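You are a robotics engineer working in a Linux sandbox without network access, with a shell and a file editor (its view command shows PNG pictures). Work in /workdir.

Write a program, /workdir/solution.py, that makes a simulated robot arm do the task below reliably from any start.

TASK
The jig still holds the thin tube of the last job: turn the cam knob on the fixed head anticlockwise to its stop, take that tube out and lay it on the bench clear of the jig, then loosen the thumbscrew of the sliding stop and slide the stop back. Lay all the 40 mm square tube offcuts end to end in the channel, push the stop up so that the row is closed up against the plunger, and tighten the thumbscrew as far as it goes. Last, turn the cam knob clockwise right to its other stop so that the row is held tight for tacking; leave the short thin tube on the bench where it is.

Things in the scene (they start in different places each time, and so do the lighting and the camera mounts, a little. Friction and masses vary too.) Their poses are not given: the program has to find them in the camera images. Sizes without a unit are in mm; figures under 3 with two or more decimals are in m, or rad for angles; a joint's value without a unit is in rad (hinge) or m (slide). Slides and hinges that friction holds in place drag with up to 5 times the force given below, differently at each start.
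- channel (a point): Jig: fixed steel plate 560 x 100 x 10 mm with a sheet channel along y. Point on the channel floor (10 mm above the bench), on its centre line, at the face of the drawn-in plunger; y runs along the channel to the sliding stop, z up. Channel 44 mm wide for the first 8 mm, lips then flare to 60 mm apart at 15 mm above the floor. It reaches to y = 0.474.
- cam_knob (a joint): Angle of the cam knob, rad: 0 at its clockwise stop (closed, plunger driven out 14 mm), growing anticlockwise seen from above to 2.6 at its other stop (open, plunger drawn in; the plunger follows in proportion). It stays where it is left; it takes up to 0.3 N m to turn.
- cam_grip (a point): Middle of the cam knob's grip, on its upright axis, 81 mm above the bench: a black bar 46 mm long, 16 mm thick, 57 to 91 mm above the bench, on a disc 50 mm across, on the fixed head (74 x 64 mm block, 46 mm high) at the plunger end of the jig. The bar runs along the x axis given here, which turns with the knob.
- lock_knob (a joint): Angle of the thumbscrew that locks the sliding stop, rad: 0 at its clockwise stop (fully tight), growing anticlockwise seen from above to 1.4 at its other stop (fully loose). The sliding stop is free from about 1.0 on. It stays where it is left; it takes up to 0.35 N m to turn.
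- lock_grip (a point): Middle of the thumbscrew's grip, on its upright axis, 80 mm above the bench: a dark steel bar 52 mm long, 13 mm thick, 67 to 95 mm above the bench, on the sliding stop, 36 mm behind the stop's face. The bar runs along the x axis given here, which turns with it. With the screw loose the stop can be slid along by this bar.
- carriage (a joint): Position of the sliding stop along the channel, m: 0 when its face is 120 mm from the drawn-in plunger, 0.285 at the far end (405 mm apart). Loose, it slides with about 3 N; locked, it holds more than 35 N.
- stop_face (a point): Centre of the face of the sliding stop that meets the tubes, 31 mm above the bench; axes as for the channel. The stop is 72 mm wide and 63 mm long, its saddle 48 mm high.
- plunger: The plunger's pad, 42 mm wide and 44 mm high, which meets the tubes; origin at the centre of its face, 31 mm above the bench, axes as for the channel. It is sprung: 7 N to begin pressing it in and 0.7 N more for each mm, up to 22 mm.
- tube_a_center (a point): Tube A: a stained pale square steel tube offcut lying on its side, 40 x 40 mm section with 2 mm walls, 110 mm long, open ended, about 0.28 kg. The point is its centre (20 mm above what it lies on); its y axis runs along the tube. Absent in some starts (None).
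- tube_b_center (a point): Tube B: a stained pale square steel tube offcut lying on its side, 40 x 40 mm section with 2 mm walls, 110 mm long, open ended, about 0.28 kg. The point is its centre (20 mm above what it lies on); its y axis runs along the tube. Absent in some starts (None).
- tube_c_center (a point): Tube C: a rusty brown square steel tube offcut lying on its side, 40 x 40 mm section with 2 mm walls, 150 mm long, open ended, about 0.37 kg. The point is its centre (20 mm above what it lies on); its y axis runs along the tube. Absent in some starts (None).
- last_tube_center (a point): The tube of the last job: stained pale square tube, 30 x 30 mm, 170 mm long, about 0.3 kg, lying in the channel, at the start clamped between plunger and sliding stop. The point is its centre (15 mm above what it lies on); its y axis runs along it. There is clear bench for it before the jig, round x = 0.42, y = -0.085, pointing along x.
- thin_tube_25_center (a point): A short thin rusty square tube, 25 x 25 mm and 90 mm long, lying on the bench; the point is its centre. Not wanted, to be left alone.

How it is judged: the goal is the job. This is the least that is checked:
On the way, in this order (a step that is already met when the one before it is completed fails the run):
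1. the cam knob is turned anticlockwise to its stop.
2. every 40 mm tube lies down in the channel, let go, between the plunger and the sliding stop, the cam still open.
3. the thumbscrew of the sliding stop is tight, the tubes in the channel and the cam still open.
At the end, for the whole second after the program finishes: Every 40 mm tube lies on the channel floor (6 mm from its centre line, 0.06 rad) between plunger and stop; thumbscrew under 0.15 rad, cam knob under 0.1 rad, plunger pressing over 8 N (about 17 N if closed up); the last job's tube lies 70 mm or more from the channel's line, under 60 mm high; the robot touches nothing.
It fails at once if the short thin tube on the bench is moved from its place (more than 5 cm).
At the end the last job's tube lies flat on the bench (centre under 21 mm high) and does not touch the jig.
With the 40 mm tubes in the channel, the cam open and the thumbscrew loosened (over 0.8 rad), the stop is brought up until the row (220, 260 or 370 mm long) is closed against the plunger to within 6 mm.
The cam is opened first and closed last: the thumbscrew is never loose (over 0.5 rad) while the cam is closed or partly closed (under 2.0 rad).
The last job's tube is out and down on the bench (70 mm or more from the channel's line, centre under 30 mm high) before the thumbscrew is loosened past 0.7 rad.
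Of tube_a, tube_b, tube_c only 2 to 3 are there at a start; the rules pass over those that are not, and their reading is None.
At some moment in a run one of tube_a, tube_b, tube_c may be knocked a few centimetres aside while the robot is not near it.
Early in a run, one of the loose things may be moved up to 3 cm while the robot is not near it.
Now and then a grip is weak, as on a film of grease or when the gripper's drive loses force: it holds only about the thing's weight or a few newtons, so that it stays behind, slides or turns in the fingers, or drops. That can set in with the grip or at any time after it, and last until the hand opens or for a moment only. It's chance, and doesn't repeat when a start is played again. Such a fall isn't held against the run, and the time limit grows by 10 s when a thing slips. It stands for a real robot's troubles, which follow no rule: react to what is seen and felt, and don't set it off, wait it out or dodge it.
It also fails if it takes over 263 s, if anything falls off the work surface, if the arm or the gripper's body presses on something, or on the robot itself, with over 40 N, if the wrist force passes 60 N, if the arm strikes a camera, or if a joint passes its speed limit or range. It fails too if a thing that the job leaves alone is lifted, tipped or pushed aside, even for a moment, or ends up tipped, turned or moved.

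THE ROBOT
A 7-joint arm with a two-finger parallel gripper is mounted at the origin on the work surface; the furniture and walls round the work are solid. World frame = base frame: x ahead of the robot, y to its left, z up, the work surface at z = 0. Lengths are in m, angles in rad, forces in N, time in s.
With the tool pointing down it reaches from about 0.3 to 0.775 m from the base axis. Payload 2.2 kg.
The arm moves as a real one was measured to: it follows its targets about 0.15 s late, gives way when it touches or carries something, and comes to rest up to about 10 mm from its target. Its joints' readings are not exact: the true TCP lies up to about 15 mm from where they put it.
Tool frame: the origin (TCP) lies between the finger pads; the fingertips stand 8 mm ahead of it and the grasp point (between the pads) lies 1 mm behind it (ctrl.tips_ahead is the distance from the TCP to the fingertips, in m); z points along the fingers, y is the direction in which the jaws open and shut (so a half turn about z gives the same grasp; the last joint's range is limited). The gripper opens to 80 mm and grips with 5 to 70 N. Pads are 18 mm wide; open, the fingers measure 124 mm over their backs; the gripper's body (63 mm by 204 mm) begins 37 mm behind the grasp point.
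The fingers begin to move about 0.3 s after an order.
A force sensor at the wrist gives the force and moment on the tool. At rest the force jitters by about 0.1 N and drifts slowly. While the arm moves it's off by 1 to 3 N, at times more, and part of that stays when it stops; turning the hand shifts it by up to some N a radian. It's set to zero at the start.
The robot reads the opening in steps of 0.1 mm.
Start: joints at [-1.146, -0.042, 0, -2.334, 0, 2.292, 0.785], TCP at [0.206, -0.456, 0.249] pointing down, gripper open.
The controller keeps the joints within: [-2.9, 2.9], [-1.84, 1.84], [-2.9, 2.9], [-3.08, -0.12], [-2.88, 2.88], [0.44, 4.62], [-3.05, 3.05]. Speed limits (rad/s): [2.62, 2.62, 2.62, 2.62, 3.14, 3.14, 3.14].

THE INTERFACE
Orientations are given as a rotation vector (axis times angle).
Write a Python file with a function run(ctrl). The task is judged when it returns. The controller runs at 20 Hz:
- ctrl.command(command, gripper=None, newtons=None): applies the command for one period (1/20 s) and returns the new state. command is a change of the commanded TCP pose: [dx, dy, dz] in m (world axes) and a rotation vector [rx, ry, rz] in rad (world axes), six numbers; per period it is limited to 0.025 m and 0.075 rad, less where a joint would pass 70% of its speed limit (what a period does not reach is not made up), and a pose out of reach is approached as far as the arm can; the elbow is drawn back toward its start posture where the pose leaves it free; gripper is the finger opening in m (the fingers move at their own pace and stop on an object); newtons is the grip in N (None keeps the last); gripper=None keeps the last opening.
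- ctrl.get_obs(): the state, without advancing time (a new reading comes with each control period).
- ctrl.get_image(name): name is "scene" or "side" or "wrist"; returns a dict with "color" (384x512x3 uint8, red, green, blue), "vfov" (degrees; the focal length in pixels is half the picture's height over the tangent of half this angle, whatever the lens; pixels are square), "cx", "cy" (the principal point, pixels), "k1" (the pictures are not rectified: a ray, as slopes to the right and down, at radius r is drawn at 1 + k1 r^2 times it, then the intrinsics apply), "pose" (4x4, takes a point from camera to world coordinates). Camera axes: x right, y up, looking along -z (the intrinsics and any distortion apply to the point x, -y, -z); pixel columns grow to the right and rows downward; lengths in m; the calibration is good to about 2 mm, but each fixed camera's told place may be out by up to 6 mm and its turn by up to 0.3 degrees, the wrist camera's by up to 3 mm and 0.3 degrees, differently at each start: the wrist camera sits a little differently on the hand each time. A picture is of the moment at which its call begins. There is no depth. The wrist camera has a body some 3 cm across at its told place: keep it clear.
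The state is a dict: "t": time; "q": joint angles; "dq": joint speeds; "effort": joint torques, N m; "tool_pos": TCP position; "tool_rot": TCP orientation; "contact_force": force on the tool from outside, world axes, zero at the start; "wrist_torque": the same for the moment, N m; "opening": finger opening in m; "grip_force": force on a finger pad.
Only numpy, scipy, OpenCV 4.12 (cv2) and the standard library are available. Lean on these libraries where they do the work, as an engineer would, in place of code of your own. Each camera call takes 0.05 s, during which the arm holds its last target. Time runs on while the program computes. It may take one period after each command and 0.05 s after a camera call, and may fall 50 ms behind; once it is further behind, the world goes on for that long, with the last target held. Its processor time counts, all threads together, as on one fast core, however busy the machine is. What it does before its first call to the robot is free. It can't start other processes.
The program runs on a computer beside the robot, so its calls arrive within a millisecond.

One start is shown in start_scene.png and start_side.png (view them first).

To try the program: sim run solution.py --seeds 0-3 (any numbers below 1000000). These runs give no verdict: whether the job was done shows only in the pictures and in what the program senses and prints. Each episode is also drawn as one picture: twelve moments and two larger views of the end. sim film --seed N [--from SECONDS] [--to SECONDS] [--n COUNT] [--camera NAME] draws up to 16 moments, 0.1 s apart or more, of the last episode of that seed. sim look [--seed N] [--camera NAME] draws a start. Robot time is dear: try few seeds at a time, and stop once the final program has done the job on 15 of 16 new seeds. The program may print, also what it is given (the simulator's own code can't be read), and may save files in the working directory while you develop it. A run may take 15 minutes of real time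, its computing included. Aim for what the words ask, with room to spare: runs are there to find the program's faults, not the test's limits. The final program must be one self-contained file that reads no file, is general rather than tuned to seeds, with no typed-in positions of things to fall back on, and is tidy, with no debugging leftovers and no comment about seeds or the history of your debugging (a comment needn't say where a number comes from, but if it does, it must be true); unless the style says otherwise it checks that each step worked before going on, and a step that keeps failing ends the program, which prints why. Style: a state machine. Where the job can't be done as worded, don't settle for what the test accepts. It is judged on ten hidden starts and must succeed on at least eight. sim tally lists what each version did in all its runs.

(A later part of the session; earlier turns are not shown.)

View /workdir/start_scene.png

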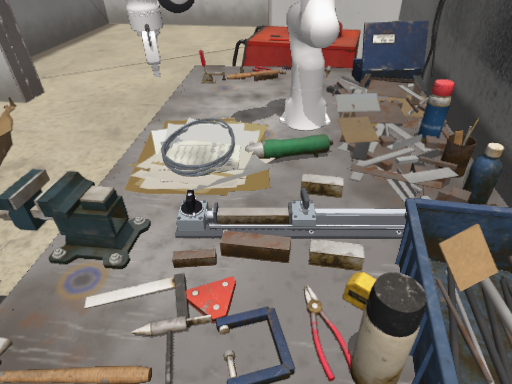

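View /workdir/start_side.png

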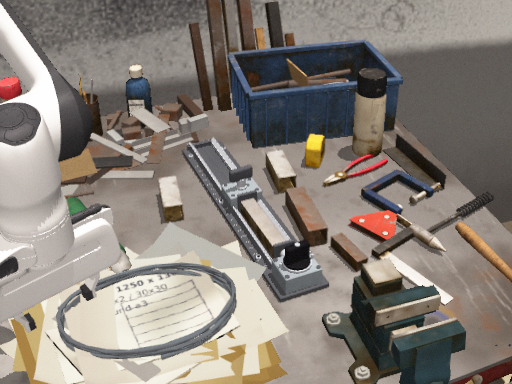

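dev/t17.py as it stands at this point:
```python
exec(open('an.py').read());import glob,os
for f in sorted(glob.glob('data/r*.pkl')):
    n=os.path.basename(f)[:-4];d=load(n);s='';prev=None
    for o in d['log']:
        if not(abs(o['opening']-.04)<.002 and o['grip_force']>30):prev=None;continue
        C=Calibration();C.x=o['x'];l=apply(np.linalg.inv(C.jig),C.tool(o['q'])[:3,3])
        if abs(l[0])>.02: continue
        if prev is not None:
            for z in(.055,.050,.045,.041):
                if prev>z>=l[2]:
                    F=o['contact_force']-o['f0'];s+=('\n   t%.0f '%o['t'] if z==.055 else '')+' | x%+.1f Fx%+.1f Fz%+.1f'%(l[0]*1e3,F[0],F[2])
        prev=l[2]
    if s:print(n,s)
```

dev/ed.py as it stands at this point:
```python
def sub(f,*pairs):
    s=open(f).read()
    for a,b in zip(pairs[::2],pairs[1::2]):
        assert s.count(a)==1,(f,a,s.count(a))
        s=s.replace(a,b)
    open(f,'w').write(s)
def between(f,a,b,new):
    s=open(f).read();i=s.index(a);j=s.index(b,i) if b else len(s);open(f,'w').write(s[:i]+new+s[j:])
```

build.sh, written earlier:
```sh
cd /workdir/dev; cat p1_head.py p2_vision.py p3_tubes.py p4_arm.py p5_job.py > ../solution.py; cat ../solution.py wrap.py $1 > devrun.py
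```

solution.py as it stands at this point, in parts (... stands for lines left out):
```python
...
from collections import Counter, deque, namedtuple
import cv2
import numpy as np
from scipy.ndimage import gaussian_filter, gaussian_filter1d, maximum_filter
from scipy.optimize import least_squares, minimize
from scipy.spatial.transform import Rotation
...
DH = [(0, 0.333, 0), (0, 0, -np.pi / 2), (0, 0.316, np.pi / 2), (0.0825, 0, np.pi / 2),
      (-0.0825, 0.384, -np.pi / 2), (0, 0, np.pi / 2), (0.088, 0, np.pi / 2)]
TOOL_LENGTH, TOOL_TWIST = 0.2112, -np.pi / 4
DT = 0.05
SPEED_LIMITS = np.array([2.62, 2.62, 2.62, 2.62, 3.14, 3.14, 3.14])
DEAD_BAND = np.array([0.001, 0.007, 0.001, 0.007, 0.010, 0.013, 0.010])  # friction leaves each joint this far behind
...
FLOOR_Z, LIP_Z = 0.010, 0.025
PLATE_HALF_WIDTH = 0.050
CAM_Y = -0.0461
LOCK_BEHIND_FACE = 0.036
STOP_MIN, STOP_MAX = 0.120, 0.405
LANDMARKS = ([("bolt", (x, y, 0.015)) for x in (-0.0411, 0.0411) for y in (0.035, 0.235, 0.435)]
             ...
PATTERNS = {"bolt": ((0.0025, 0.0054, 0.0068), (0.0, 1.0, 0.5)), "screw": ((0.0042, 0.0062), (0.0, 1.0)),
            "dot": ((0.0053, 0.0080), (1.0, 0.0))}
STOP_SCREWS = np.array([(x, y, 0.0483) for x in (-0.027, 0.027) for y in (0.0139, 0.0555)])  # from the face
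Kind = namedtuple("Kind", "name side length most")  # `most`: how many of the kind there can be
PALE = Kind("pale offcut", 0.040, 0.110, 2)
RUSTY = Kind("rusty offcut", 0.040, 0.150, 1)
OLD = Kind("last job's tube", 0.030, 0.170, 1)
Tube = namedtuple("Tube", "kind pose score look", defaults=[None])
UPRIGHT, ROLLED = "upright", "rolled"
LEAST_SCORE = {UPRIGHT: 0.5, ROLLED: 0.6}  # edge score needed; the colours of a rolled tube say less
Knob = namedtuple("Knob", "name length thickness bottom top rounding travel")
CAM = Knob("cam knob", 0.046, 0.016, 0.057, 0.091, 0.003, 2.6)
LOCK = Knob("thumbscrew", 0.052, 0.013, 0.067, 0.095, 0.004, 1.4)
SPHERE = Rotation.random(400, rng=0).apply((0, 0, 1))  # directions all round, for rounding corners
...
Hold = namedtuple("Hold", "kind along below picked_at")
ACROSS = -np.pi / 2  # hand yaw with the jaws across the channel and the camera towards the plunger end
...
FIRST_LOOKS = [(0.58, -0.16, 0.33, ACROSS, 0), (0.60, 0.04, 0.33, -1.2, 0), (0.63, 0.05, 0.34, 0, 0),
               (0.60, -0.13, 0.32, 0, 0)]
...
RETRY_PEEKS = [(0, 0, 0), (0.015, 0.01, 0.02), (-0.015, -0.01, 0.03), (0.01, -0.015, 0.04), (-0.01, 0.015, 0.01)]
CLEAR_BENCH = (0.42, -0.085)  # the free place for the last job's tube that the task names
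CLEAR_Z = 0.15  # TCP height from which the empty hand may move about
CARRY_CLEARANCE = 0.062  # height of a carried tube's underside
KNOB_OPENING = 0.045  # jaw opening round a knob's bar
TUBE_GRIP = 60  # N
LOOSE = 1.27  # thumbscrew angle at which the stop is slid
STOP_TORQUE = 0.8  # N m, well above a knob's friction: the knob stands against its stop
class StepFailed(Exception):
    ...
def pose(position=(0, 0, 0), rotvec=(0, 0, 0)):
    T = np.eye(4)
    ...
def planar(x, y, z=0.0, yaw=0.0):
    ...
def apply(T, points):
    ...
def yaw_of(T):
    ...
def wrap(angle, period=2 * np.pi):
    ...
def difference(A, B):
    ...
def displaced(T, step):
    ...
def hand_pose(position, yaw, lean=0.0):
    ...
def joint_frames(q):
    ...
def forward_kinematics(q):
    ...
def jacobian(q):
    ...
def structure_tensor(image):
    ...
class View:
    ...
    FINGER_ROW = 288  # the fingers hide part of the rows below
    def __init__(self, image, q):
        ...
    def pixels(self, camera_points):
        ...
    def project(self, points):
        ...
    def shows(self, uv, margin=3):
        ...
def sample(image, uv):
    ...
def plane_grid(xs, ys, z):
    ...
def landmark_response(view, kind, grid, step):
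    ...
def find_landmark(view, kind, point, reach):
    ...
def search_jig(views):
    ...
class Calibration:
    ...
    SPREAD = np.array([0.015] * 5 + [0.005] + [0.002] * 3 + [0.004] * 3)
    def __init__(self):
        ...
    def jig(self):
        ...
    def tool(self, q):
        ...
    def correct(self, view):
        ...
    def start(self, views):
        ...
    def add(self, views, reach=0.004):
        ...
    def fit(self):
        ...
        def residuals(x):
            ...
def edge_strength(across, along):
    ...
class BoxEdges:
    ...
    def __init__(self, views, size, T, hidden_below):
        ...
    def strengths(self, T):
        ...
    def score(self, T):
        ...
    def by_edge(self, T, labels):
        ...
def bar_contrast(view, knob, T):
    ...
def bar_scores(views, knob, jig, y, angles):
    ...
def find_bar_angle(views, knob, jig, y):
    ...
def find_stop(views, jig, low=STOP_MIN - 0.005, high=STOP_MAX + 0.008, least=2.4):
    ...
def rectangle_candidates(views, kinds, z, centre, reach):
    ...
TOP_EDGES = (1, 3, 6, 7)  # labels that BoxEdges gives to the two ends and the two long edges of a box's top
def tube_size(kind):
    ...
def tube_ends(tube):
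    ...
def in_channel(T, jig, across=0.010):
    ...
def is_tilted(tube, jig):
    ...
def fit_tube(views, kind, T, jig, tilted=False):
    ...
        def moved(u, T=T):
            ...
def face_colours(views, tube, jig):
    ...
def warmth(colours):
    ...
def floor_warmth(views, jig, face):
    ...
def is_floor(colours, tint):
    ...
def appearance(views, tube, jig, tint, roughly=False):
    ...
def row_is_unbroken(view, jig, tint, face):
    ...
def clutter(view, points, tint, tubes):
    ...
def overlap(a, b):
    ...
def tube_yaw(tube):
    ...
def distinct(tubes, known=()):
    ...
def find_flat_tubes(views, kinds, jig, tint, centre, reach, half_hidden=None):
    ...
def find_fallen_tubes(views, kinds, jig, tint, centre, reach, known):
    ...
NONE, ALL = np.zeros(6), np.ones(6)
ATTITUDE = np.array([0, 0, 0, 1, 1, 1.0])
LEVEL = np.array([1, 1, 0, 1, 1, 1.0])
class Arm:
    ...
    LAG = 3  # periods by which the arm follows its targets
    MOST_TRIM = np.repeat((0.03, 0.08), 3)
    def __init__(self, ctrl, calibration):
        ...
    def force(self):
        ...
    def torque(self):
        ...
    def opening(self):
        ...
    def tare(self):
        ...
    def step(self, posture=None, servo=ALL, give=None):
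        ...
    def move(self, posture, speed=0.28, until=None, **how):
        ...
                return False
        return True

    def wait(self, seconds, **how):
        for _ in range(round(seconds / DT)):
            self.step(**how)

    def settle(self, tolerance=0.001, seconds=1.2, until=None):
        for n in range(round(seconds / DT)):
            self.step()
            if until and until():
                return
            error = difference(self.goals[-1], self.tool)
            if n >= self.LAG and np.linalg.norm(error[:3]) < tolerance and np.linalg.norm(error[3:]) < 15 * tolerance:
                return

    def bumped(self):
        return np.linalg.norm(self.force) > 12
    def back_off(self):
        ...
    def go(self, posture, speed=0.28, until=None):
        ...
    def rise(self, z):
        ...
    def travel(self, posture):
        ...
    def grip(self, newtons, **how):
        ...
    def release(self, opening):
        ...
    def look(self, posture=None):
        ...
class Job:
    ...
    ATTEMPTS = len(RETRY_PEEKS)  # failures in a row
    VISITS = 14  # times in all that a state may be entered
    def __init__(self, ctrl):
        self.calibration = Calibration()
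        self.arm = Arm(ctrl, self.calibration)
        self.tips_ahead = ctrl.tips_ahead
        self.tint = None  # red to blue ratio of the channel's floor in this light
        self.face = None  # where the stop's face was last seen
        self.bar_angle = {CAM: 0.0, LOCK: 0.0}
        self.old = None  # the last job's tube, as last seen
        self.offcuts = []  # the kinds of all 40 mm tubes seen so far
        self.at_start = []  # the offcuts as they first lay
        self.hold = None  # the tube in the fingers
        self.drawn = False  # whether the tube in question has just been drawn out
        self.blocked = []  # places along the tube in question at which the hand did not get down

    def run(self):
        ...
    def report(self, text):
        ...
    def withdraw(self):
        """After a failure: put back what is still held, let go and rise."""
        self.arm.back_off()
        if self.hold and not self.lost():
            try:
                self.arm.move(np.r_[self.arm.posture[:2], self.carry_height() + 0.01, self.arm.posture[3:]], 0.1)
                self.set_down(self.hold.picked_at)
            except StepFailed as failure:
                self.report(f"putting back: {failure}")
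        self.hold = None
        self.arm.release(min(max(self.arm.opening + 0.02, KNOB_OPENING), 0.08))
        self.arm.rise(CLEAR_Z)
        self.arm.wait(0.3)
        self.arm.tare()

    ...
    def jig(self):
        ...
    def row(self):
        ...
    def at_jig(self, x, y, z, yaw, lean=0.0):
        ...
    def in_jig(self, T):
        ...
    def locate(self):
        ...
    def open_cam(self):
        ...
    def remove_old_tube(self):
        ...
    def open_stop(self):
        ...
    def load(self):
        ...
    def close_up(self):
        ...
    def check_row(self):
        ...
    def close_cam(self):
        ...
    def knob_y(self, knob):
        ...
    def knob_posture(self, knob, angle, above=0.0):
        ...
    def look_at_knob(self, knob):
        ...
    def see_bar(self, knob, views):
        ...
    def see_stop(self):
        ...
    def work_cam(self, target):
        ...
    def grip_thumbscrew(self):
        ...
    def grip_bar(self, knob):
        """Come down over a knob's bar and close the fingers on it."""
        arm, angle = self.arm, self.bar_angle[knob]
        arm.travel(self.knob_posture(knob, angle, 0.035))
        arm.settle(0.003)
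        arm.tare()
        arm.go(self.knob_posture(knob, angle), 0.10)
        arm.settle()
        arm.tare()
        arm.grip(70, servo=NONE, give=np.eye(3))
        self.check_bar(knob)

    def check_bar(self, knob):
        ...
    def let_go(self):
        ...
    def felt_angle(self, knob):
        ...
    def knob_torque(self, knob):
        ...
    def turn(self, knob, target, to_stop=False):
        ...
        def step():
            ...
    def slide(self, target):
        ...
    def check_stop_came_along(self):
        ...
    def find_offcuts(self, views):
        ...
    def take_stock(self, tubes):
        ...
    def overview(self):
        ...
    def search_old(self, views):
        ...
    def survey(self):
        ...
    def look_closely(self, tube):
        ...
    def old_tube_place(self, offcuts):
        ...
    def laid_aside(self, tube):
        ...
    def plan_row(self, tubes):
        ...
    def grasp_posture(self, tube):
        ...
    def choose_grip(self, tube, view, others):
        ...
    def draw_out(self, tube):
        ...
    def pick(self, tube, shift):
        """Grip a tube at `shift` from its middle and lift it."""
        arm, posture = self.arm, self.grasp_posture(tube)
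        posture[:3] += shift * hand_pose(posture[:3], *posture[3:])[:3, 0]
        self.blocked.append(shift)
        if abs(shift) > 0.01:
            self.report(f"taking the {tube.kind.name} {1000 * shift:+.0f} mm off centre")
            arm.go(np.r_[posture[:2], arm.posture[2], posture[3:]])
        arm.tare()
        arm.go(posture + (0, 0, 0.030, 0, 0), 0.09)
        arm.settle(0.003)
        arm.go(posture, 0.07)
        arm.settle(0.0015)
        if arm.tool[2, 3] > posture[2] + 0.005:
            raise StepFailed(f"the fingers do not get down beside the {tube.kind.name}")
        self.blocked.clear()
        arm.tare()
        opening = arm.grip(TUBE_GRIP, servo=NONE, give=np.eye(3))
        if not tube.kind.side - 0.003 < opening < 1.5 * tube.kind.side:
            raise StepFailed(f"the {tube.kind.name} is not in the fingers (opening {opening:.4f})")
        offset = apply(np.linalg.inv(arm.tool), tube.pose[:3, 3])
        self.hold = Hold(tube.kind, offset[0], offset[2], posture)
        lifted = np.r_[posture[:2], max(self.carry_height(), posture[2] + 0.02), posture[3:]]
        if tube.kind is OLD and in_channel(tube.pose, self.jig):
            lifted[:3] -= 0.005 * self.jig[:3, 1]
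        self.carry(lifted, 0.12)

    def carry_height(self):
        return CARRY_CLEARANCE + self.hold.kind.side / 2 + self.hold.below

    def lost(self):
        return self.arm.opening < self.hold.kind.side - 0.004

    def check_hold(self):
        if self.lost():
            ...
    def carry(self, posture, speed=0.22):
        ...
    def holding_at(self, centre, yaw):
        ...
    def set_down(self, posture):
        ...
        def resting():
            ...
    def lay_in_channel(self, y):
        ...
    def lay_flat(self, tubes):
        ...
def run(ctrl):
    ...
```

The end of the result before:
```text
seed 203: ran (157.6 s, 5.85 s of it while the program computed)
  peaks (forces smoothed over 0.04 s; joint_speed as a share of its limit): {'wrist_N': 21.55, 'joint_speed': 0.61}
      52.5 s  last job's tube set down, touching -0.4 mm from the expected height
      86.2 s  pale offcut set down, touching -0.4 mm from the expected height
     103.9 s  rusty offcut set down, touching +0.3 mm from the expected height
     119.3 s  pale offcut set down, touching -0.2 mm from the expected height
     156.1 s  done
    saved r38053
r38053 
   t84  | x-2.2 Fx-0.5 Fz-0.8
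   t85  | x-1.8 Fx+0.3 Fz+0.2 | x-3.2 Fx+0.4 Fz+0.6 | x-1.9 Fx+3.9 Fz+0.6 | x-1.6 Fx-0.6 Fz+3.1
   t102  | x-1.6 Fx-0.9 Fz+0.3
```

```bash
cd /workdir/dev; python3 t17.py | head -8; python3 -c "
exec(open('an.py').read())
d=load('r38053');dump(d,83.2,86.3,2);print();dump(d,116.4,119.4,2)" | cut -c1-140
```

```text
r38053 
   t84  | x-2.2 Fx-0.5 Fz-0.8
   t85  | x-1.8 Fx+0.3 Fz+0.2 | x-3.2 Fx+0.4 Fz+0.6 | x-1.9 Fx+3.9 Fz+0.6 | x-1.6 Fx-0.6 Fz+3.1
   t102  | x-1.6 Fx-0.9 Fz+0.3
   t103  | x+1.5 Fx-0.7 Fz+0.3 | x-2.5 Fx-0.9 Fz+0.8 | x-1.7 Fx+3.4 Fz+1.7 | x-1.9 Fx+3.3 Fz+0.9
   t118  | x+0.9 Fx+0.4 Fz-0.1 | x-1.4 Fx+0.7 Fz+0.1 | x-1.0 Fx+0.2 Fz-0.5 | x-1.1 Fx+1.1 Fz+0.1
r40584 
   t69  | x-0.2 Fx-0.1 Fz-0.7 | x+0.2 Fx+0.2 Fz+0.7 | x-1.4 Fx+0.7 Fz-0.3 | x-1.4 Fx-0.2 Fz+3.0
83.22 z71 yaw-1.50 e [-0.2  1.  14.8 -4.   4.   1. ] trim [ 4.  1.  4.  9. -4.  7.] F [0.3 0.1 0.4] M [-0.02 -0.03 -0.01] 39.7 60
83.32 z65 yaw-1.50 e [-0.8  1.2 14.8 -2.6  9.2  1.3] trim [ 4.  1.  4.  9. -4.  7.] F [ 0.5 -0.3  0. ] M [-0.02 -0.01 -0.01] 39.7 60
83.42 z60 yaw-1.50 e [-1.4  1.3 10.8 -2.  11.7  1.5] trim [ 4.  1.  4.  9. -5.  7.] F [0.4 0.6 0.5] M [-0.02 -0.01 -0.  ] 39.7 60
83.52 z58 yaw-1.50 e [-1.6  1.3  4.5 -1.8 13.1  1.6] trim [ 5.  0.  3.  9. -6.  7.] F [-0.4  0.  -0.3] M [-0.02 -0.01 -0.  ] 39.7 60
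83.62 z58 yaw-1.50 e [-1.7  1.3 -0.7 -1.7 13.8  1.6] trim [ 5.  0.  3.  9. -8.  7.] F [-0.  -0.2 -0.4] M [-0.04 -0.03 -0.01] 39.7 60
83.72 z58 yaw-1.50 e [-2.3  1.5 -3.2 -0.8 16.   1.6] trim [  5.  -0.   3.  10. -11.   6.] F [-0.5  0.2 -0.8] M [ 0.    0.05 -0.01] 39.7 60
83.82 z58 yaw-1.50 e [-0.3  0.9 -2.  -1.9  9.4  1.4] trim [  6.  -0.   4.  10. -14.   6.] F [-0.3  0.2  0.1] M [-0.01  0.03  0.01] 39.7 60
83.92 z58 yaw-1.50 e [ 2.7 -0.1  0.3 -3.2  1.8  1. ] trim [  6.  -0.   4.  10. -16.   6.] F [0.5 0.1 0. ] M [-0.02 -0.04 -0.01] 39.7 60
84.02 z58 yaw-1.50 e [ 3.6 -0.8  1.1 -3.2 -0.7  0.5] trim [  5.  -0.   4.  11. -16.   6.] F [-0.1  0.1  0.5] M [-0.02 -0.01 -0.  ] 39.7 60
84.12 z58 yaw-1.50 e [ 3.5 -1.2  1.1 -2.9 -0.8  0.1] trim [  4.  -0.   4.  12. -16.   5.] F [-0.3  0.1 -0. ] M [-0.03  0.02  0.  ] 39.7 60
84.22 z58 yaw-1.50 e [ 3.4 -1.3  1.1 -2.9 -0.8 -0.1] trim [  4.   0.   3.  12. -15.   5.] F [-0.   0.3 -0.1] M [-0.03  0.02 -0.  ] 39.7 60
84.32 z58 yaw-1.50 e [ 3.5 -1.3  1.1 -2.8 -0.8 -0.1] trim [  3.   0.   3.  13. -15.   5.] F [0.1 0.2 0. ] M [-0.03  0.01  0.  ] 39.7 60
84.42 z58 yaw-1.50 e [ 3.3 -1.1  0.9 -2.5 -0.6 -0. ] trim [  2.   1.   3.  13. -15.   5.] F [-0.2 -0.   0.1] M [-0.03 -0.01 -0.  ] 39.7 60
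84.52 z58 yaw-1.50 e [ 2.8 -0.9  0.5 -2.1  0.5 -0.1] trim [  2.   1.   3.  14. -15.   5.] F [-0.2  0.3 -0.4] M [-0.04  0.01 -0.01] 39.7 60
84.62 z58 yaw-1.50 e [ 2.2 -0.7 -0.  -1.7  1.9 -0.1] trim [  1.   1.   3.  14. -15.   6.] F [-0.3  0.2  0. ] M [-0.02  0.01 -0.02] 39.7 60
84.72 z58 yaw-1.50 e [ 1.7 -0.6 -0.4 -1.5  2.6 -0.1] trim [  1.   1.   3.  15. -16.   6.] F [-0.1  0.1  0.1] M [-0.02  0.01 -0.  ] 39.7 60
84.82 z57 yaw-1.50 e [ 1.4 -0.5  0.3 -1.3  2.5 -0. ] trim [  0.   1.   3.  15. -16.   6.] F [-0.  -0.   0.2] M [-0.02  0.   -0.02] 39.7 60
84.92 z55 yaw-1.50 e [ 1.1 -0.4  1.9 -1.   2.  -0.2] trim [  0.   1.   3.  15. -17.   6.] F [-0.   0.   0.1] M [-0.02 -0.   -0.01] 39.7 60
85.02 z53 yaw-1.50 e [ 0.4 -0.2  3.1 -0.9  2.1 -0.3] trim [ -0.   1.   3.  15. -17.   6.] F [-0.3 -0.1 -0. ] M [-0.02 -0.   -0.01] 39.7 60
85.12 z51 yaw-1.50 e [-0.9  0.1  3.9 -0.7  2.8 -0.3] trim [ -0.   1.   3.  15. -17.   6.] F [ 0.7 -0.1  0.8] M [-0.03 -0.01 -0.01] 39.7 60
85.22 z49 yaw-1.50 e [-2.6  0.6  4.3 -0.1  4.8 -0.2] trim [  0.   1.   3.  15. -17.   6.] F [0.3 0.5 0.1] M [-0.02  0.08 -0.  ] 39.7 60
85.32 z47 yaw-1.50 e [-2.7  0.7  5.  -0.3  4.1 -0.1] trim [  0.   1.   3.  15. -18.   6.] F [0.1 0.6 0.4] M [-0.03 -0.   -0.01] 39.7 60
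85.42 z45 yaw-1.50 e [-3.3  0.9  4.6  0.1  5.3 -0. ] trim [  1.   1.   3.  15. -19.   6.] F [0.4 0.6 0.6] M [-0.03 -0.02 -0.  ] 39.7 60
85.52 z43 yaw-1.50 e [-2.6  1.1  5.4  0.3  2.1 -0.6] trim [  1.   1.   3.  15. -19.   6.] F [1.5 0.4 2.2] M [ 0.06 -0.29 -0.07] 39.7 60
85.62 z41 yaw-1.50 e [-2.2  1.3  6.8  0.2  0.4 -0.5] trim [  1.   1.   3.  15. -19.   6.] F [2.5 0.1 3.6] M [ 0.09 -0.48 -0.09] 39.7 60
85.72 z39 yaw-1.50 e [-2.1  1.3  8.7  0.2  0.1 -0.4] trim [  1.   1.   3.  15. -19.   6.] F [2.2 0.1 3.7] M [ 0.11 -0.44 -0.08] 39.7 60
85.82 z37 yaw-1.50 e [-2.   1.2 10.2  0.  -0.6 -0.6] trim [  1.   1.   3.  15. -19.   6.] F [2.4 0.2 5.3] M [ 0.18 -0.41 -0.1 ] 39.7 60
85.92 z35 yaw-1.50 e [-1.9  1.4 10.  -0.  -2.4 -0.8] trim [  1.   1.   3.  15. -19.   6.] F [ 4.  -0.2  1.7] M [ 0.02 -0.9  -0.19] 39.7 60
86.02 z33 yaw-1.50 e [-2.   1.7  8.   0.1 -4.  -1.1] trim [  1.   1.   3.  15. -19.   6.] F [ 3.7 -0.   1.2] M [ 0.05 -0.88 -0.22] 39.7 60
86.12 z31 yaw-1.50 e [-1.6  1.7  8.7 -0.  -4.8 -0.9] trim [  2.   1.   3.  15. -19.   6.] F [0.7 0.5 5.5] M [0.18 0.02 0.  ] 39.7 60
86.22 z29 yaw-1.50 e [-1.7  1.7 10.6 -0.  -4.8 -0.9] trim [  2.   1.   3.  15. -19.   6.] F [0.2 0.5 7. ] M [ 0.2   0.1  -0.01] 39.7 60

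116.41 z90 yaw-1.50 e [ 0.2 -0.2  0.  -3.8  3.4  0.8] trim [ -2.  -0.   4. -10. -19.  -4.] F [ 0.3 -0.1  0.3] M [-0.   -0.02  0.  ] 39.7 60
116.51 z86 yaw-1.50 e [-0.5 -0.3  4.2 -3.4  1.2  0.9] trim [ -2.  -0.   4. -10. -19.  -4.] F [ 1.7 -0.   0.6] M [ 0.04 -0.21 -0.01] 39.7 60
116.61 z79 yaw-1.50 e [-4.3 -1.1  7.5 -4.4  6.9  0.9] trim [ -2.  -0.   4. -10. -19.  -4.] F [ 0.  -1.6 -0.2] M [-0.05  0.12  0.  ] 39.7 60
116.71 z71 yaw-1.50 e [-4.6 -1.1 11.9 -3.5  2.4  0.9] trim [ -1.  -0.   4. -10. -20.  -4.] F [ 0.8 -1.   0. ] M [-0.01 -0.05  0.01] 39.7 60
116.81 z64 yaw-1.50 e [-4.2 -1.  13.9 -2.7 -1.2  0.9] trim [ -1.  -0.   4. -10. -20.  -4.] F [ 0.3 -0.6  0.1] M [-0.02 -0.03  0.  ] 39.7 60
116.91 z60 yaw-1.50 e [-4.8 -1.1 11.2 -2.5 -1.5  1. ] trim [ -1.  -0.   4.  -9. -20.  -4.] F [ 0.5 -1.4 -0.4] M [-0.02 -0.01  0.  ] 39.7 60
117.01 z58 yaw-1.50 e [-5.6 -1.2  5.3 -2.4 -1.7  1.1] trim [ -1.  -0.   3.  -9. -19.  -4.] F [ 1.1  0.3 -1.4] M [-0.02 -0.    0.01] 39.7 60
117.11 z58 yaw-1.50 e [-5.9 -1.3  0.3 -2.3 -1.6  1. ] trim [  0.   0.   3.  -9. -19.  -5.] F [ 1.1  0.2 -1. ] M [ 0.   -0.1   0.01] 39.7 60
117.21 z58 yaw-1.50 e [-6.8 -1.5 -2.2 -3.1  2.2  1.1] trim [  2.   0.   3.  -8. -19.  -5.] F [ 0.3 -0.4 -0.7] M [-0.03  0.02  0.01] 39.7 60
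117.31 z58 yaw-1.50 e [-6.3 -1.4 -2.5 -3.   2.   1. ] trim [  3.   1.   3.  -8. -19.  -5.] F [ 0.  -0.5 -0.2] M [-0.02  0.02  0.  ] 39.7 60
117.41 z58 yaw-1.50 e [-4.6 -1.  -1.4 -2.3 -1.3  1.1] trim [  4.   1.   4.  -7. -20.  -5.] F [ 0.1 -0.1 -0. ] M [-0.02 -0.    0.  ] 39.7 60
117.51 z58 yaw-1.50 e [-2.9 -0.7 -0.3 -1.7 -4.6  1.1] trim [  5.   1.   4.  -7. -19.  -5.] F [ 0.7 -0.7 -0.4] M [-0.02 -0.01  0.01] 39.7 60
117.61 z58 yaw-1.50 e [-1.8 -0.5  0.1 -1.3 -6.4  1. ] trim [  5.   1.   4.  -6. -18.  -6.] F [ 0.5 -0.1 -0.4] M [-0.02 -0.01  0.  ] 39.7 60
117.71 z58 yaw-1.50 e [-1.  -0.3  0.  -1.2 -7.1  1. ] trim [  6.   1.   4.  -6. -17.  -6.] F [ 0.3 -0.3 -0.4] M [-0.03 -0.    0.01] 39.7 60
117.81 z58 yaw-1.50 e [-0.5 -0.2 -0.3 -1.1 -7.4  1. ] trim [  6.   1.   4.  -6. -15.  -6.] F [ 0.4 -0.4 -0.6] M [-0.01 -0.    0.01] 39.7 60
117.91 z56 yaw-1.50 e [-0.  -0.1  1.4 -1.1 -7.7  1.1] trim [  6.   1.   4.  -6. -14.  -6.] F [ 0.2 -0.3 -0.5] M [-0.02 -0.01  0.01] 39.7 60
118.01 z54 yaw-1.50 e [ 0.3 -0.1  3.  -1.1 -7.7  1. ] trim [  6.   1.   4.  -6. -13.  -6.] F [ 0.3 -0.5 -0.2] M [-0.02  0.01  0.01] 39.7 60
118.11 z52 yaw-1.50 e [ 0.6  0.   4.4 -1.1 -7.3  1. ] trim [  6.   1.   4.  -5. -12.  -7.] F [ 0.6 -0.4 -0.1] M [-0.02  0.    0.  ] 39.7 60
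118.21 z50 yaw-1.50 e [ 0.9  0.1  5.5 -1.3 -6.6  1. ] trim [  6.   1.   4.  -5. -11.  -7.] F [-0.  -0.4 -0.2] M [-0.03  0.01 -0.  ] 39.7 60
118.31 z48 yaw-1.50 e [ 0.8  0.1  6.2 -1.6 -5.1  1.1] trim [  6.   1.   4.  -5. -10.  -7.] F [ 0.6 -0.6  0.1] M [-0.02 -0.02  0.01] 39.7 60
118.41 z46 yaw-1.50 e [-0.2 -0.1  6.2 -2.2 -1.8  1. ] trim [  6.   1.   4.  -5. -10.  -7.] F [ 0.5 -0.5 -0.3] M [-0.01 -0.02  0.  ] 39.7 60
118.51 z44 yaw-1.50 e [-1.3 -0.4  5.6 -3.1  2.4  1. ] trim [  6.   1.   4.  -5. -10.  -7.] F [ 0.7 -0.3  0.1] M [-0.02  0.01  0.01] 39.7 60
118.61 z42 yaw-1.50 e [-1.1 -0.3  5.7 -3.4  4.2  1. ] trim [  6.   1.   4.  -4. -10.  -7.] F [-0.1 -0.2 -0.7] M [-0.03  0.03  0.01] 39.7 60
118.71 z40 yaw-1.50 e [ 0.1 -0.1  6.5 -3.4  4.   1.1] trim [  6.   1.   4.  -4. -10.  -7.] F [ 1.  -0.4 -0.4] M [ 0.   -0.09  0.  ] 39.7 60
118.81 z38 yaw-1.50 e [-1.  -0.3  6.2 -4.1  7.8  1.1] trim [  6.   1.   4.  -4. -10.  -7.] F [ 0.2 -0.1 -0.5] M [-0.   -0.04  0.01] 39.7 60
118.91 z36 yaw-1.50 e [-1.1 -0.3  6.4 -4.5  9.5  0.9] trim [  6.   1.   4.  -4. -10.  -7.] F [ 1.1 -0.5 -0.3] M [ 0.03 -0.25 -0.04] 39.7 60
119.01 z34 yaw-1.50 e [-1.  -0.3  6.8 -4.8 11.   0.9] trim [  6.   1.   4.  -4. -10.  -7.] F [ 1.1 -0.3  0.1] M [ 0.01 -0.27 -0.05] 39.7 60
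119.11 z32 yaw-1.50 e [-0.8 -0.4  7.9 -4.8 11.   0.8] trim [  6.   1.   4.  -4. -10.  -7.] F [ 0.2 -0.5  3.2] M [0.1  0.08 0.02] 39.7 60
119.21 z30 yaw-1.50 e [-0.8 -0.3  9.8 -4.8 11.   0.9] trim [  6.   1.   4.  -4. -10.  -7.] F [-0.1 -0.8  4.4] M [0.08 0.04 0.03] 39.7 60
119.31 z28 yaw-1.50 e [-0.9 -0.3 11.8 -4.8 11.1  0.9] trim [  6.   1.   4.  -4. -10.  -7.] F [-0.8 -1.2  6.4] M [0.02 0.17 0.04] 39.7 60
```

```bash
cd /workdir/dev && python3 - <<'EOF'
from ed import *
sub('p4_arm.py','''    def settle(self, tolerance=0.001, seconds=1.2, until=None):
        for n in range(round(seconds / DT)):
            self.step()
            if until and until():
                return
''','''    def settle(self, tolerance=0.001, seconds=1.2):
        for n in range(round(seconds / DT)):
            self.step()
''')
between('p5_job.py','''        arm.settle(0.003)
        arm.tare()

        def resting''','''        self.hold = None
        arm.release(min(arm.opening + 0.018''','''        arm.settle(0.0015)
        arm.tare()

        def height():
            return arm.tool[2, 3] - posture[2]

        def resting():
            on_flare = 0.004 < height() < LIP_Z - FLOOR_Z  # a firmer push lets the lips guide the tube in
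            return arm.force[2] > (12 if on_flare else 6) or self.lost()

        # The hand strays sideways on a quick descent; the last, slow stretch gives it time to come back.
        if arm.move(posture + (0, 0, 0.028, 0, 0), 0.08, resting):
            for z in np.arange(arm.posture[2], posture[2] - 0.022, -0.001):
                arm.step(np.r_[posture[:2], z, posture[3:]], servo=LEVEL if height() > 0.005 else NONE,
                         give=np.diag([1.0, 1.0, 0.0]))
                if resting():
                    break
        arm.back_off()
        self.check_hold()
        if height() > 0.025:
            raise StepFailed(f"the {self.hold.kind.name} met something {height():.3f} above its place")
        self.report(f"{self.hold.kind.name} set down, touching {1000 * height():+.1f} mm from the expected height")
''')
EOF
sh build.sh; awk 'length>120' ../solution.py; cd ..; sim run dev/devrun.py --seeds 203; cd dev; python3 t17.py | head -5
```

```text
seed 203: ran (143.67 s, 4.97 s of it while the program computed)
  peaks (forces smoothed over 0.04 s; joint_speed as a share of its limit): {'wrist_N': 21.65, 'joint_speed': 0.61}
  printed:
       9.2 s  jig at [ 0.608 -0.222], turned 0.073; offcuts: ['pale offcut', 'pale offcut', 'rusty offcut']
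      19.2 s  cam knob turned to 2.630 rad
      21.8 s  cam knob seen at 2.61 rad
      40.8 s  last job's tube set down, touching -0.6 mm from the expected height
      43.8 s  the last job's tube is on the bench
      51.2 s  thumbscrew turned to 1.237 rad
      54.7 s  stop slid to 0.4006 with 10 N
      57.6 s  the stop is back at 0.402
      73.7 s  pale offcut set down, touching -0.2 mm from the expected height
      90.6 s  rusty offcut set down, touching +0.4 mm from the expected height
     105.2 s  pale offcut set down, touching +1.7 mm from the expected height
     109.5 s  all offcuts lie in the channel
     120.0 s  stop slid to 0.3682 with 21 N
     123.5 s  thumbscrew turned to -0.024 rad
     126.3 s  stop locked at 0.3670 for a row of 0.370; thumbscrew seen at 0.01 rad
     139.3 s  cam knob turned to -0.016 rad
     142.2 s  cam knob seen at 0.01 rad
     142.2 s  done
    saved r38053
seed 203 drawn, picture: /workdir/pics/film_49_203.png
1 run
r38053 
   t73  | x-0.6 Fx-0.1 Fz-0.4 | x-0.2 Fx+0.6 Fz-0.1 | x-0.2 Fx+0.7 Fz+0.2 | x-0.6 Fx-0.7 Fz+1.4
   t90  | x+0.1 Fx+0.3 Fz+0.3 | x-0.5 Fx+0.1 Fz-0.2 | x-0.5 Fx+0.1 Fz-0.5 | x-0.4 Fx+0.3 Fz+0.6
   t104  | x-3.5 Fx-1.0 Fz+0.2
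   t104  | x-0.2 Fx+0.3 Fz+0.8 | x-1.9 Fx+0.3 Fz+1.6 | x+0.0 Fx+0.1 Fz-0.6
```

```bash
cd /workdir/dev; python3 -c "
exec(open('an.py').read())
d=load('r38053');dump(d,102.6,105.8,2)" | cut -c1-140
```

```text
102.62 z91 yaw-1.50 e [28.4  4.9 -7.3 -7.4 20.4 -0.8] trim [  3.   0.   2. -13. -11.  -4.] F [-1.  -0.5 -3.5] M [ 0.02  0.08 -0.  ] 39.7 60
102.72 z91 yaw-1.50 e [13.7  2.5 -5.5 -7.  18.7  0.1] trim [  1.   0.   2. -13. -12.  -4.] F [-1.6 -0.2 -2.5] M [0.   0.13 0.  ] 39.7 60
102.82 z91 yaw-1.50 e [ 5.   0.8 -3.4 -6.  14.   0.2] trim [ -1.  -0.   3. -12. -16.  -4.] F [-0.8  0.7 -3.7] M [ 0.01  0.1  -0.  ] 39.7 60
102.92 z91 yaw-1.50 e [ 1.6  0.2 -2.  -4.7  7.8  0.3] trim [ -1.  -0.   4. -10. -18.  -4.] F [-0.3  0.  -3. ] M [ 0.01  0.04 -0.  ] 39.7 60
103.02 z91 yaw-1.50 e [ 0.3 -0.1 -1.4 -3.7  3.   0.3] trim [ -2.  -0.   4. -10. -20.  -4.] F [ 0.3  0.  -3.1] M [0.01 0.01 0.  ] 39.7 60
103.12 z89 yaw-1.50 e [-0.1 -0.2  0.8 -3.1  0.1  0.3] trim [ -2.  -0.   4.  -9. -20.  -4.] F [-0.4  0.1 -0.1] M [-0.01  0.    0.  ] 39.7 60
103.22 z83 yaw-1.50 e [-1.2 -0.4  5.9 -3.2  0.7  0.4] trim [ -2.  -0.   4.  -9. -20.  -4.] F [-0.8 -0.2  0.5] M [-0.01 -0.05 -0.  ] 39.7 60
103.32 z76 yaw-1.50 e [-3.  -0.7 11.  -3.2  1.1  0.3] trim [ -2.  -0.   4.  -9. -20.  -4.] F [-0.6 -0.2  0.5] M [-0.01  0.04 -0.01] 39.7 60
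103.42 z70 yaw-1.50 e [-3.3 -0.8 13.3 -2.7 -1.3  0.4] trim [ -1.  -0.   4.  -9. -20.  -4.] F [-0.7  0.1  1.9] M [-0.02 -0.   -0.01] 39.7 60
103.52 z67 yaw-1.50 e [-3.7 -0.8  8.9 -2.5 -1.6  0.4] trim [ -1.  -0.   4.  -8. -20.  -4.] F [0.2 0.6 0.3] M [0.   0.01 0.  ] 39.7 60
103.62 z66 yaw-1.50 e [-4.6 -1.   3.1 -2.6 -0.7  0.5] trim [ -1.  -0.   4.  -8. -20.  -4.] F [1.1 0.  1.2] M [ 0.04 -0.19 -0.  ] 39.7 60
103.72 z64 yaw-1.50 e [-6.6 -1.4  0.6 -4.1  6.7  0.5] trim [  0.  -0.   4.  -8. -20.  -4.] F [-0.8 -0.1  0.2] M [-0.    0.   -0.01] 39.7 60
103.82 z62 yaw-1.50 e [-7.4 -1.5  0.9 -4.7  9.7  0.5] trim [  1.   0.   4.  -7. -21.  -4.] F [-0.2 -0.1 -0.2] M [-0.02  0.02 -0.01] 39.7 60
103.92 z60 yaw-1.50 e [-6.  -1.2  3.3 -3.7  5.2  0.5] trim [  2.   0.   4.  -6. -22.  -4.] F [-0.3 -0.2 -0.1] M [-0.01 -0.   -0.01] 39.7 60
104.02 z58 yaw-1.50 e [-3.6 -0.8  5.7 -2.3 -2.1  0.5] trim [  3.   1.   4.  -6. -22.  -4.] F [0.3 0.1 0.7] M [ 0.01 -0.12 -0.02] 39.7 60
104.12 z56 yaw-1.50 e [-4.6 -0.9  4.9 -3.1  2.1  0.5] trim [  3.   1.   4.  -6. -22.  -5.] F [ 0.1 -0.5 -0.1] M [-0.01 -0.02  0.  ] 39.7 60
104.22 z54 yaw-1.50 e [-6.1 -1.2  3.  -4.3  8.2  0.5] trim [  4.   1.   4.  -5. -23.  -5.] F [-0.4 -0.3 -0.1] M [-0.01  0.01  0.  ] 39.7 60
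104.32 z52 yaw-1.50 e [-5.4 -1.1  2.7 -4.4  8.9  0.5] trim [  4.   1.   4.  -5. -24.  -5.] F [-1.  -0.6 -0.1] M [-0.03  0.1  -0.01] 39.7 60
104.42 z50 yaw-1.50 e [-1.4 -0.3  4.6 -1.8 -3.7  0.5] trim [  5.   1.   4.  -4. -25.  -5.] F [-0.5 -0.1  0.1] M [ 0.01 -0.06 -0.01] 39.7 60
104.52 z48 yaw-1.50 e [-0.3 -0.1  5.3 -1.4 -5.6  0.5] trim [  5.   1.   4.  -4. -24.  -5.] F [-0.2 -0.2  0.8] M [ 0.01 -0.1  -0.02] 39.7 60
104.62 z46 yaw-1.50 e [-1.9 -0.4  3.9 -2.5 -0.   0.5] trim [  5.   1.   4.  -4. -23.  -5.] F [-0.7 -0.6 -0.5] M [-0.01  0.03 -0.01] 39.7 60
104.72 z44 yaw-1.50 e [-1.6 -0.3  4.4 -2.7  1.1  0.5] trim [  5.   1.   4.  -3. -23.  -5.] F [0.8 0.1 1.1] M [ 0.06 -0.29 -0.06] 39.7 60
104.82 z42 yaw-1.50 e [-1.5 -0.3  4.6 -3.1  2.9  0.5] trim [  6.   1.   4.  -3. -24.  -5.] F [0.  0.5 0.6] M [ 0.01 -0.16 -0.04] 39.7 60
104.92 z40 yaw-1.50 e [-1.  -0.2  4.7 -2.8  1.8  0.5] trim [  6.   1.   4.  -3. -24.  -5.] F [-0.8 -0.4 -0.1] M [-0.02  0.06  0.  ] 39.7 60
105.02 z38 yaw-1.50 e [ 1.   0.2  5.6 -1.2 -6.3  0.5] trim [  6.   1.   4.  -2. -24.  -5.] F [ 0.3 -0.3 -0. ] M [-0.   -0.07 -0.01] 39.7 60
105.12 z36 yaw-1.50 e [ 0.6  0.1  5.9 -1.4 -5.   0.5] trim [  6.   1.   4.  -2. -24.  -5.] F [-0.5  0.3  0. ] M [ 0.   -0.03 -0.  ] 39.7 60
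105.22 z41 yaw-1.50 e [ 0.2  0.   0.1 -1.7 -3.5  0.5] trim [  6.   1.   4.  -2. -24.  -5.] F [-0.5  0.1  2.5] M [ 0.14  0.05 -0.01] 39.7 60
105.32 z41 yaw-1.50 e [ 0.4  0.1  0.2 -1.6 -3.9  0.5] trim [  6.   1.   4.  -2. -24.  -5.] F [-0.9  0.   0.6] M [0.04 0.06 0.  ] 39.7 60
105.42 z41 yaw-1.50 e [ 0.6  0.1  0.4 -1.6 -4.3  0.5] trim [  6.   1.   4.  -2. -24.  -5.] F [-0.6 -0.1  0.1] M [0.   0.02 0.  ] 39.7 60
105.52 z41 yaw-1.50 e [ 0.8  0.2  0.5 -1.5 -4.7  0.5] trim [  6.   1.   4.  -2. -24.  -5.] F [-0.4  0.   3.3] M [-0.03  0.01 -0.02] 41.8 0
105.62 z41 yaw-1.50 e [ 2.3  0.5  1.6 -0.9 -7.7  0.6] trim [  6.   1.   4.  -2. -24.  -5.] F [ 0.1 -0.2  3.4] M [-0.02 -0.   -0.01] 50.5 0
105.72 z42 yaw-1.50 e [ 2.9  0.6  1.2 -0.7 -8.9  0.5] trim [  6.   1.   4.  -2. -23.  -5.] F [-0.3 -0.3  3.5] M [-0.03 -0.01 -0.  ] 56.6 0
```

```bash
cd /workdir && sim run solution.py --seeds 400-403
```

```text
seed 400: ran (125.93 s, 4.28 s of it while the program computed)
  peaks (forces smoothed over 0.04 s; joint_speed as a share of its limit): {'wrist_N': 18.15, 'joint_speed': 0.63}
  printed:
       9.2 s  jig at [ 0.595 -0.206], turned 0.097; offcuts: ['pale offcut', 'rusty offcut']
      19.2 s  cam knob turned to 2.620 rad
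      22.0 s  cam knob seen at 2.59 rad
      40.9 s  last job's tube set down, touching -0.6 mm from the expected height
      43.8 s  the last job's tube is on the bench
      51.2 s  thumbscrew turned to 1.237 rad
      53.7 s  stop slid to 0.3097 with 7 N
      56.6 s  the stop is back at 0.311
      72.6 s  pale offcut set down, touching -0.1 mm from the expected height
      88.5 s  rusty offcut set down, touching -0.4 mm from the expected height
      92.7 s  all offcuts lie in the channel
     103.1 s  stop slid to 0.2584 with 17 N
     106.6 s  thumbscrew turned to -0.025 rad
     109.4 s  stop locked at 0.2575 for a row of 0.260; thumbscrew seen at -0.01 rad
     121.7 s  cam knob turned to -0.016 rad
     124.6 s  cam knob seen at 0.01 rad
     124.6 s  done
seed 401: ran (144.05 s, 4.9 s of it while the program computed)
  peaks (forces smoothed over 0.04 s; joint_speed as a share of its limit): {'wrist_N': 18.69, 'joint_speed': 0.62}
  printed:
       9.2 s  jig at [ 0.623 -0.224], turned 0.167; offcuts: ['rusty offcut', 'pale offcut', 'pale offcut']
      18.8 s  cam knob turned to 2.615 rad
      21.4 s  cam knob seen at 2.61 rad
      40.2 s  last job's tube set down, touching +3.4 mm from the expected height
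      43.1 s  the last job's tube is on the bench
      50.4 s  thumbscrew turned to 1.232 rad
      54.0 s  stop slid to 0.4010 with 8 N
      56.9 s  the stop is back at 0.402
      73.6 s  rusty offcut set down, touching -0.3 mm from the expected height
      89.8 s  pale offcut set down, touching +0.2 mm from the expected height
     105.6 s  pale offcut set down, touching -0.5 mm from the expected height
     110.0 s  all offcuts lie in the channel
     120.5 s  stop slid to 0.3685 with 18 N
     124.0 s  thumbscrew turned to -0.023 rad
     126.9 s  stop locked at 0.3670 for a row of 0.370; thumbscrew seen at 0.01 rad
     139.8 s  cam knob turned to -0.018 rad
     142.7 s  cam knob seen at -0.01 rad
     142.7 s  done
seed 402: ran (156.47 s, 5.42 s of it while the program computed)
  peaks (forces smoothed over 0.04 s; joint_speed as a share of its limit): {'wrist_N': 16.46, 'joint_speed': 0.62}
  printed:
       9.2 s  jig at [ 0.594 -0.192], turned 0.085; offcuts: ['rusty offcut', 'pale offcut', 'pale offcut']
      20.2 s  cam knob turned to 2.619 rad
      23.1 s  cam knob seen at 2.61 rad
      42.0 s  last job's tube set down, touching -0.7 mm from the expected height
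      45.0 s  the last job's tube is on the bench
      52.2 s  thumbscrew turned to 1.231 rad
      55.6 s  stop slid to 0.4009 with 6 N
      58.5 s  the stop is back at 0.403
      70.3 s  load: the rusty offcut slipped out of the fingers
      87.5 s  rusty offcut set down, touching -0.5 mm from the expected height
     103.5 s  pale offcut set down, touching +0.4 mm from the expected height
     118.1 s  pale offcut set down, touching -0.4 mm from the expected height
     122.5 s  all offcuts lie in the channel
     133.0 s  stop slid to 0.3684 with 15 N
     136.5 s  thumbscrew turned to -0.027 rad
     139.3 s  stop locked at 0.3675 for a row of 0.370; thumbscrew seen at -0.01 rad
     152.3 s  cam knob turned to -0.014 rad
     155.1 s  cam knob seen at 0.01 rad
     155.1 s  done
seed 403: ran (144.12 s, 4.97 s of it while the program computed)
  peaks (forces smoothed over 0.04 s; joint_speed as a share of its limit): {'wrist_N': 17.18, 'joint_speed': 0.6}
  printed:
       9.2 s  jig at [ 0.61  -0.187], turned 0.180; offcuts: ['rusty offcut', 'pale offcut', 'pale offcut']
      19.0 s  cam knob turned to 2.617 rad
      21.8 s  cam knob seen at 2.59 rad
      40.8 s  last job's tube set down, touching -0.8 mm from the expected height
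      43.7 s  the last job's tube is on the bench
      51.1 s  thumbscrew turned to 1.240 rad
      54.6 s  stop slid to 0.4009 with 7 N
      57.4 s  the stop is back at 0.402
      74.0 s  pale offcut set down, touching -0.3 mm from the expected height
      90.2 s  pale offcut set down, touching +0.4 mm from the expected height
     106.0 s  rusty offcut set down, touching -0.3 mm from the expected height
     110.3 s  all offcuts lie in the channel
     120.6 s  stop slid to 0.3682 with 16 N
     124.1 s  thumbscrew turned to -0.027 rad
     127.0 s  stop locked at 0.3670 for a row of 0.370; thumbscrew seen at 0.01 rad
     139.9 s  cam knob turned to -0.023 rad
     142.8 s  cam knob seen at 0.01 rad
     142.8 s  done
seed 400 drawn, picture: /workdir/pics/film_53_400.png
seed 401 drawn, picture: /workdir/pics/film_53_401.png
seed 402 drawn, picture: /workdir/pics/film_53_402.png
seed 403 drawn, picture: /workdir/pics/film_53_403.png
4 run
```

```bash
cd /workdir && sim run solution.py --seeds 404-409 | grep -vE "turned to|the last job's tube is on|all offcuts lie"
```

```text
seed 404: ran (145.06 s, 4.96 s of it while the program computed)
  peaks (forces smoothed over 0.04 s; joint_speed as a share of its limit): {'wrist_N': 17.39, 'joint_speed': 0.6}
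  printed:
       9.2 s  jig at [ 0.603 -0.219], turned 0.121; offcuts: ['rusty offcut', 'pale offcut', 'pale offcut']
      22.8 s  cam knob seen at 2.61 rad
      41.3 s  last job's tube set down, touching +5.2 mm from the expected height
      55.0 s  stop slid to 0.4012 with 6 N
      57.8 s  the stop is back at 0.403
      74.5 s  rusty offcut set down, touching -0.3 mm from the expected height
      90.6 s  pale offcut set down, touching +0.2 mm from the expected height
     105.6 s  pale offcut set down, touching -0.6 mm from the expected height
     120.8 s  stop slid to 0.3685 with 17 N
     127.2 s  stop locked at 0.3675 for a row of 0.370; thumbscrew seen at -0.01 rad
     143.7 s  cam knob seen at 0.01 rad
     143.7 s  done
seed 405: ran (127.49 s, 4.39 s of it while the program computed)
  peaks (forces smoothed over 0.04 s; joint_speed as a share of its limit): {'wrist_N': 17.23, 'joint_speed': 0.63}
  printed:
       9.2 s  jig at [ 0.631 -0.233], turned 0.175; offcuts: ['pale offcut', 'rusty offcut']
      22.8 s  cam knob seen at 2.61 rad
      41.7 s  last job's tube set down, touching -0.5 mm from the expected height
      54.4 s  stop slid to 0.3099 with 7 N
      57.3 s  the stop is back at 0.311
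      73.9 s  rusty offcut set down, touching -0.1 mm from the expected height
      90.0 s  pale offcut set down, touching +0.4 mm from the expected height
     105.1 s  stop slid to 0.2582 with 16 N
     111.1 s  stop locked at 0.2575 for a row of 0.260; thumbscrew seen at 0.01 rad
     126.1 s  cam knob seen at 0.01 rad
     126.1 s  done
seed 406: ran (141.58 s, 4.98 s of it while the program computed)
  peaks (forces smoothed over 0.04 s; joint_speed as a share of its limit): {'wrist_N': 19.12, 'joint_speed': 0.61}
  printed:
       9.2 s  jig at [ 0.594 -0.24 ], turned 0.111; offcuts: ['rusty offcut', 'pale offcut']
      21.9 s  cam knob seen at 2.59 rad
      40.9 s  last job's tube set down, touching -0.6 mm from the expected height
      53.7 s  stop slid to 0.3095 with 10 N
      56.6 s  the stop is back at 0.311
      68.5 s  load: the pale offcut slipped out of the fingers
      85.8 s  pale offcut set down, touching -0.4 mm from the expected height
     103.2 s  rusty offcut set down, touching +0.3 mm from the expected height
     117.8 s  stop slid to 0.2585 with 18 N
     124.3 s  stop locked at 0.2580 for a row of 0.260; thumbscrew seen at 0.01 rad
     140.2 s  cam knob seen at 0.01 rad
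     140.2 s  done
seed 407: ran (159.51 s, 5.51 s of it while the program computed)
  peaks (forces smoothed over 0.04 s; joint_speed as a share of its limit): {'wrist_N': 17.74, 'joint_speed': 0.6}
  printed:
       9.2 s  jig at [ 0.597 -0.229], turned 0.113; offcuts: ['rusty offcut', 'pale offcut', 'pale offcut']
      22.5 s  cam knob seen at 2.61 rad
      32.1 s  taking the last job's tube -12 mm off centre
      41.8 s  last job's tube set down, touching -0.6 mm from the expected height
      55.6 s  stop slid to 0.4005 with 6 N
      58.4 s  the stop is back at 0.402
      76.7 s  rusty offcut set down, touching -0.2 mm from the expected height
      92.5 s  pale offcut set down, touching +0.4 mm from the expected height
     103.4 s  load: the pale offcut slipped out of the fingers
     120.6 s  pale offcut set down, touching -0.5 mm from the expected height
     135.3 s  stop slid to 0.3683 with 17 N
     141.6 s  stop locked at 0.3675 for a row of 0.370; thumbscrew seen at 0.01 rad
     158.2 s  cam knob seen at 0.01 rad
     158.2 s  done
seed 408: ran (129.38 s, 4.33 s of it while the program computed)
  peaks (forces smoothed over 0.04 s; joint_speed as a share of its limit): {'wrist_N': 15.58, 'joint_speed': 0.64}
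  printed:
       9.2 s  jig at [ 0.594 -0.232], turned 0.034; offcuts: ['pale offcut', 'pale offcut']
      22.7 s  cam knob seen at 2.61 rad
      41.7 s  last job's tube set down, touching -0.6 mm from the expected height
      53.9 s  stop slid to 0.2702 with 6 N
      56.8 s  the stop is back at 0.272
      75.1 s  pale offcut set down, touching -0.4 mm from the expected height
      91.0 s  pale offcut set down, touching +0.3 mm from the expected height
     106.2 s  stop slid to 0.2182 with 15 N
     112.5 s  stop locked at 0.2175 for a row of 0.220; thumbscrew seen at 0.01 rad
     128.0 s  cam knob seen at 0.01 rad
     128.0 s  done
seed 409: ran (126.04 s, 4.24 s of it while the program computed)
  peaks (forces smoothed over 0.04 s; joint_speed as a share of its limit): {'wrist_N': 15.76, 'joint_speed': 0.63}
  printed:
       9.2 s  jig at [ 0.614 -0.221], turned 0.177; offcuts: ['rusty offcut', 'pale offcut']
      21.8 s  cam knob seen at 2.61 rad
      40.7 s  last job's tube set down, touching -0.6 mm from the expected height
      53.5 s  stop slid to 0.3097 with 6 N
      56.3 s  the stop is back at 0.311
      72.8 s  pale offcut set down, touching -0.3 mm from the expected height
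      89.0 s  rusty offcut set down, touching -0.3 mm from the expected height
     103.7 s  stop slid to 0.2583 with 14 N
     109.6 s  stop locked at 0.2570 for a row of 0.260; thumbscrew seen at 0.01 rad
     124.7 s  cam knob seen at -0.01 rad
     124.7 s  done
seed 404 drawn, picture: /workdir/pics/film_59_404.png
seed 405 drawn, picture: /workdir/pics/film_59_405.png
seed 406 drawn, picture: /workdir/pics/film_59_406.png
seed 407 drawn, picture: /workdir/pics/film_59_407.png
seed 408 drawn, picture: /workdir/pics/film_59_408.png
seed 409 drawn, picture: /workdir/pics/film_59_409.png
6 run
```

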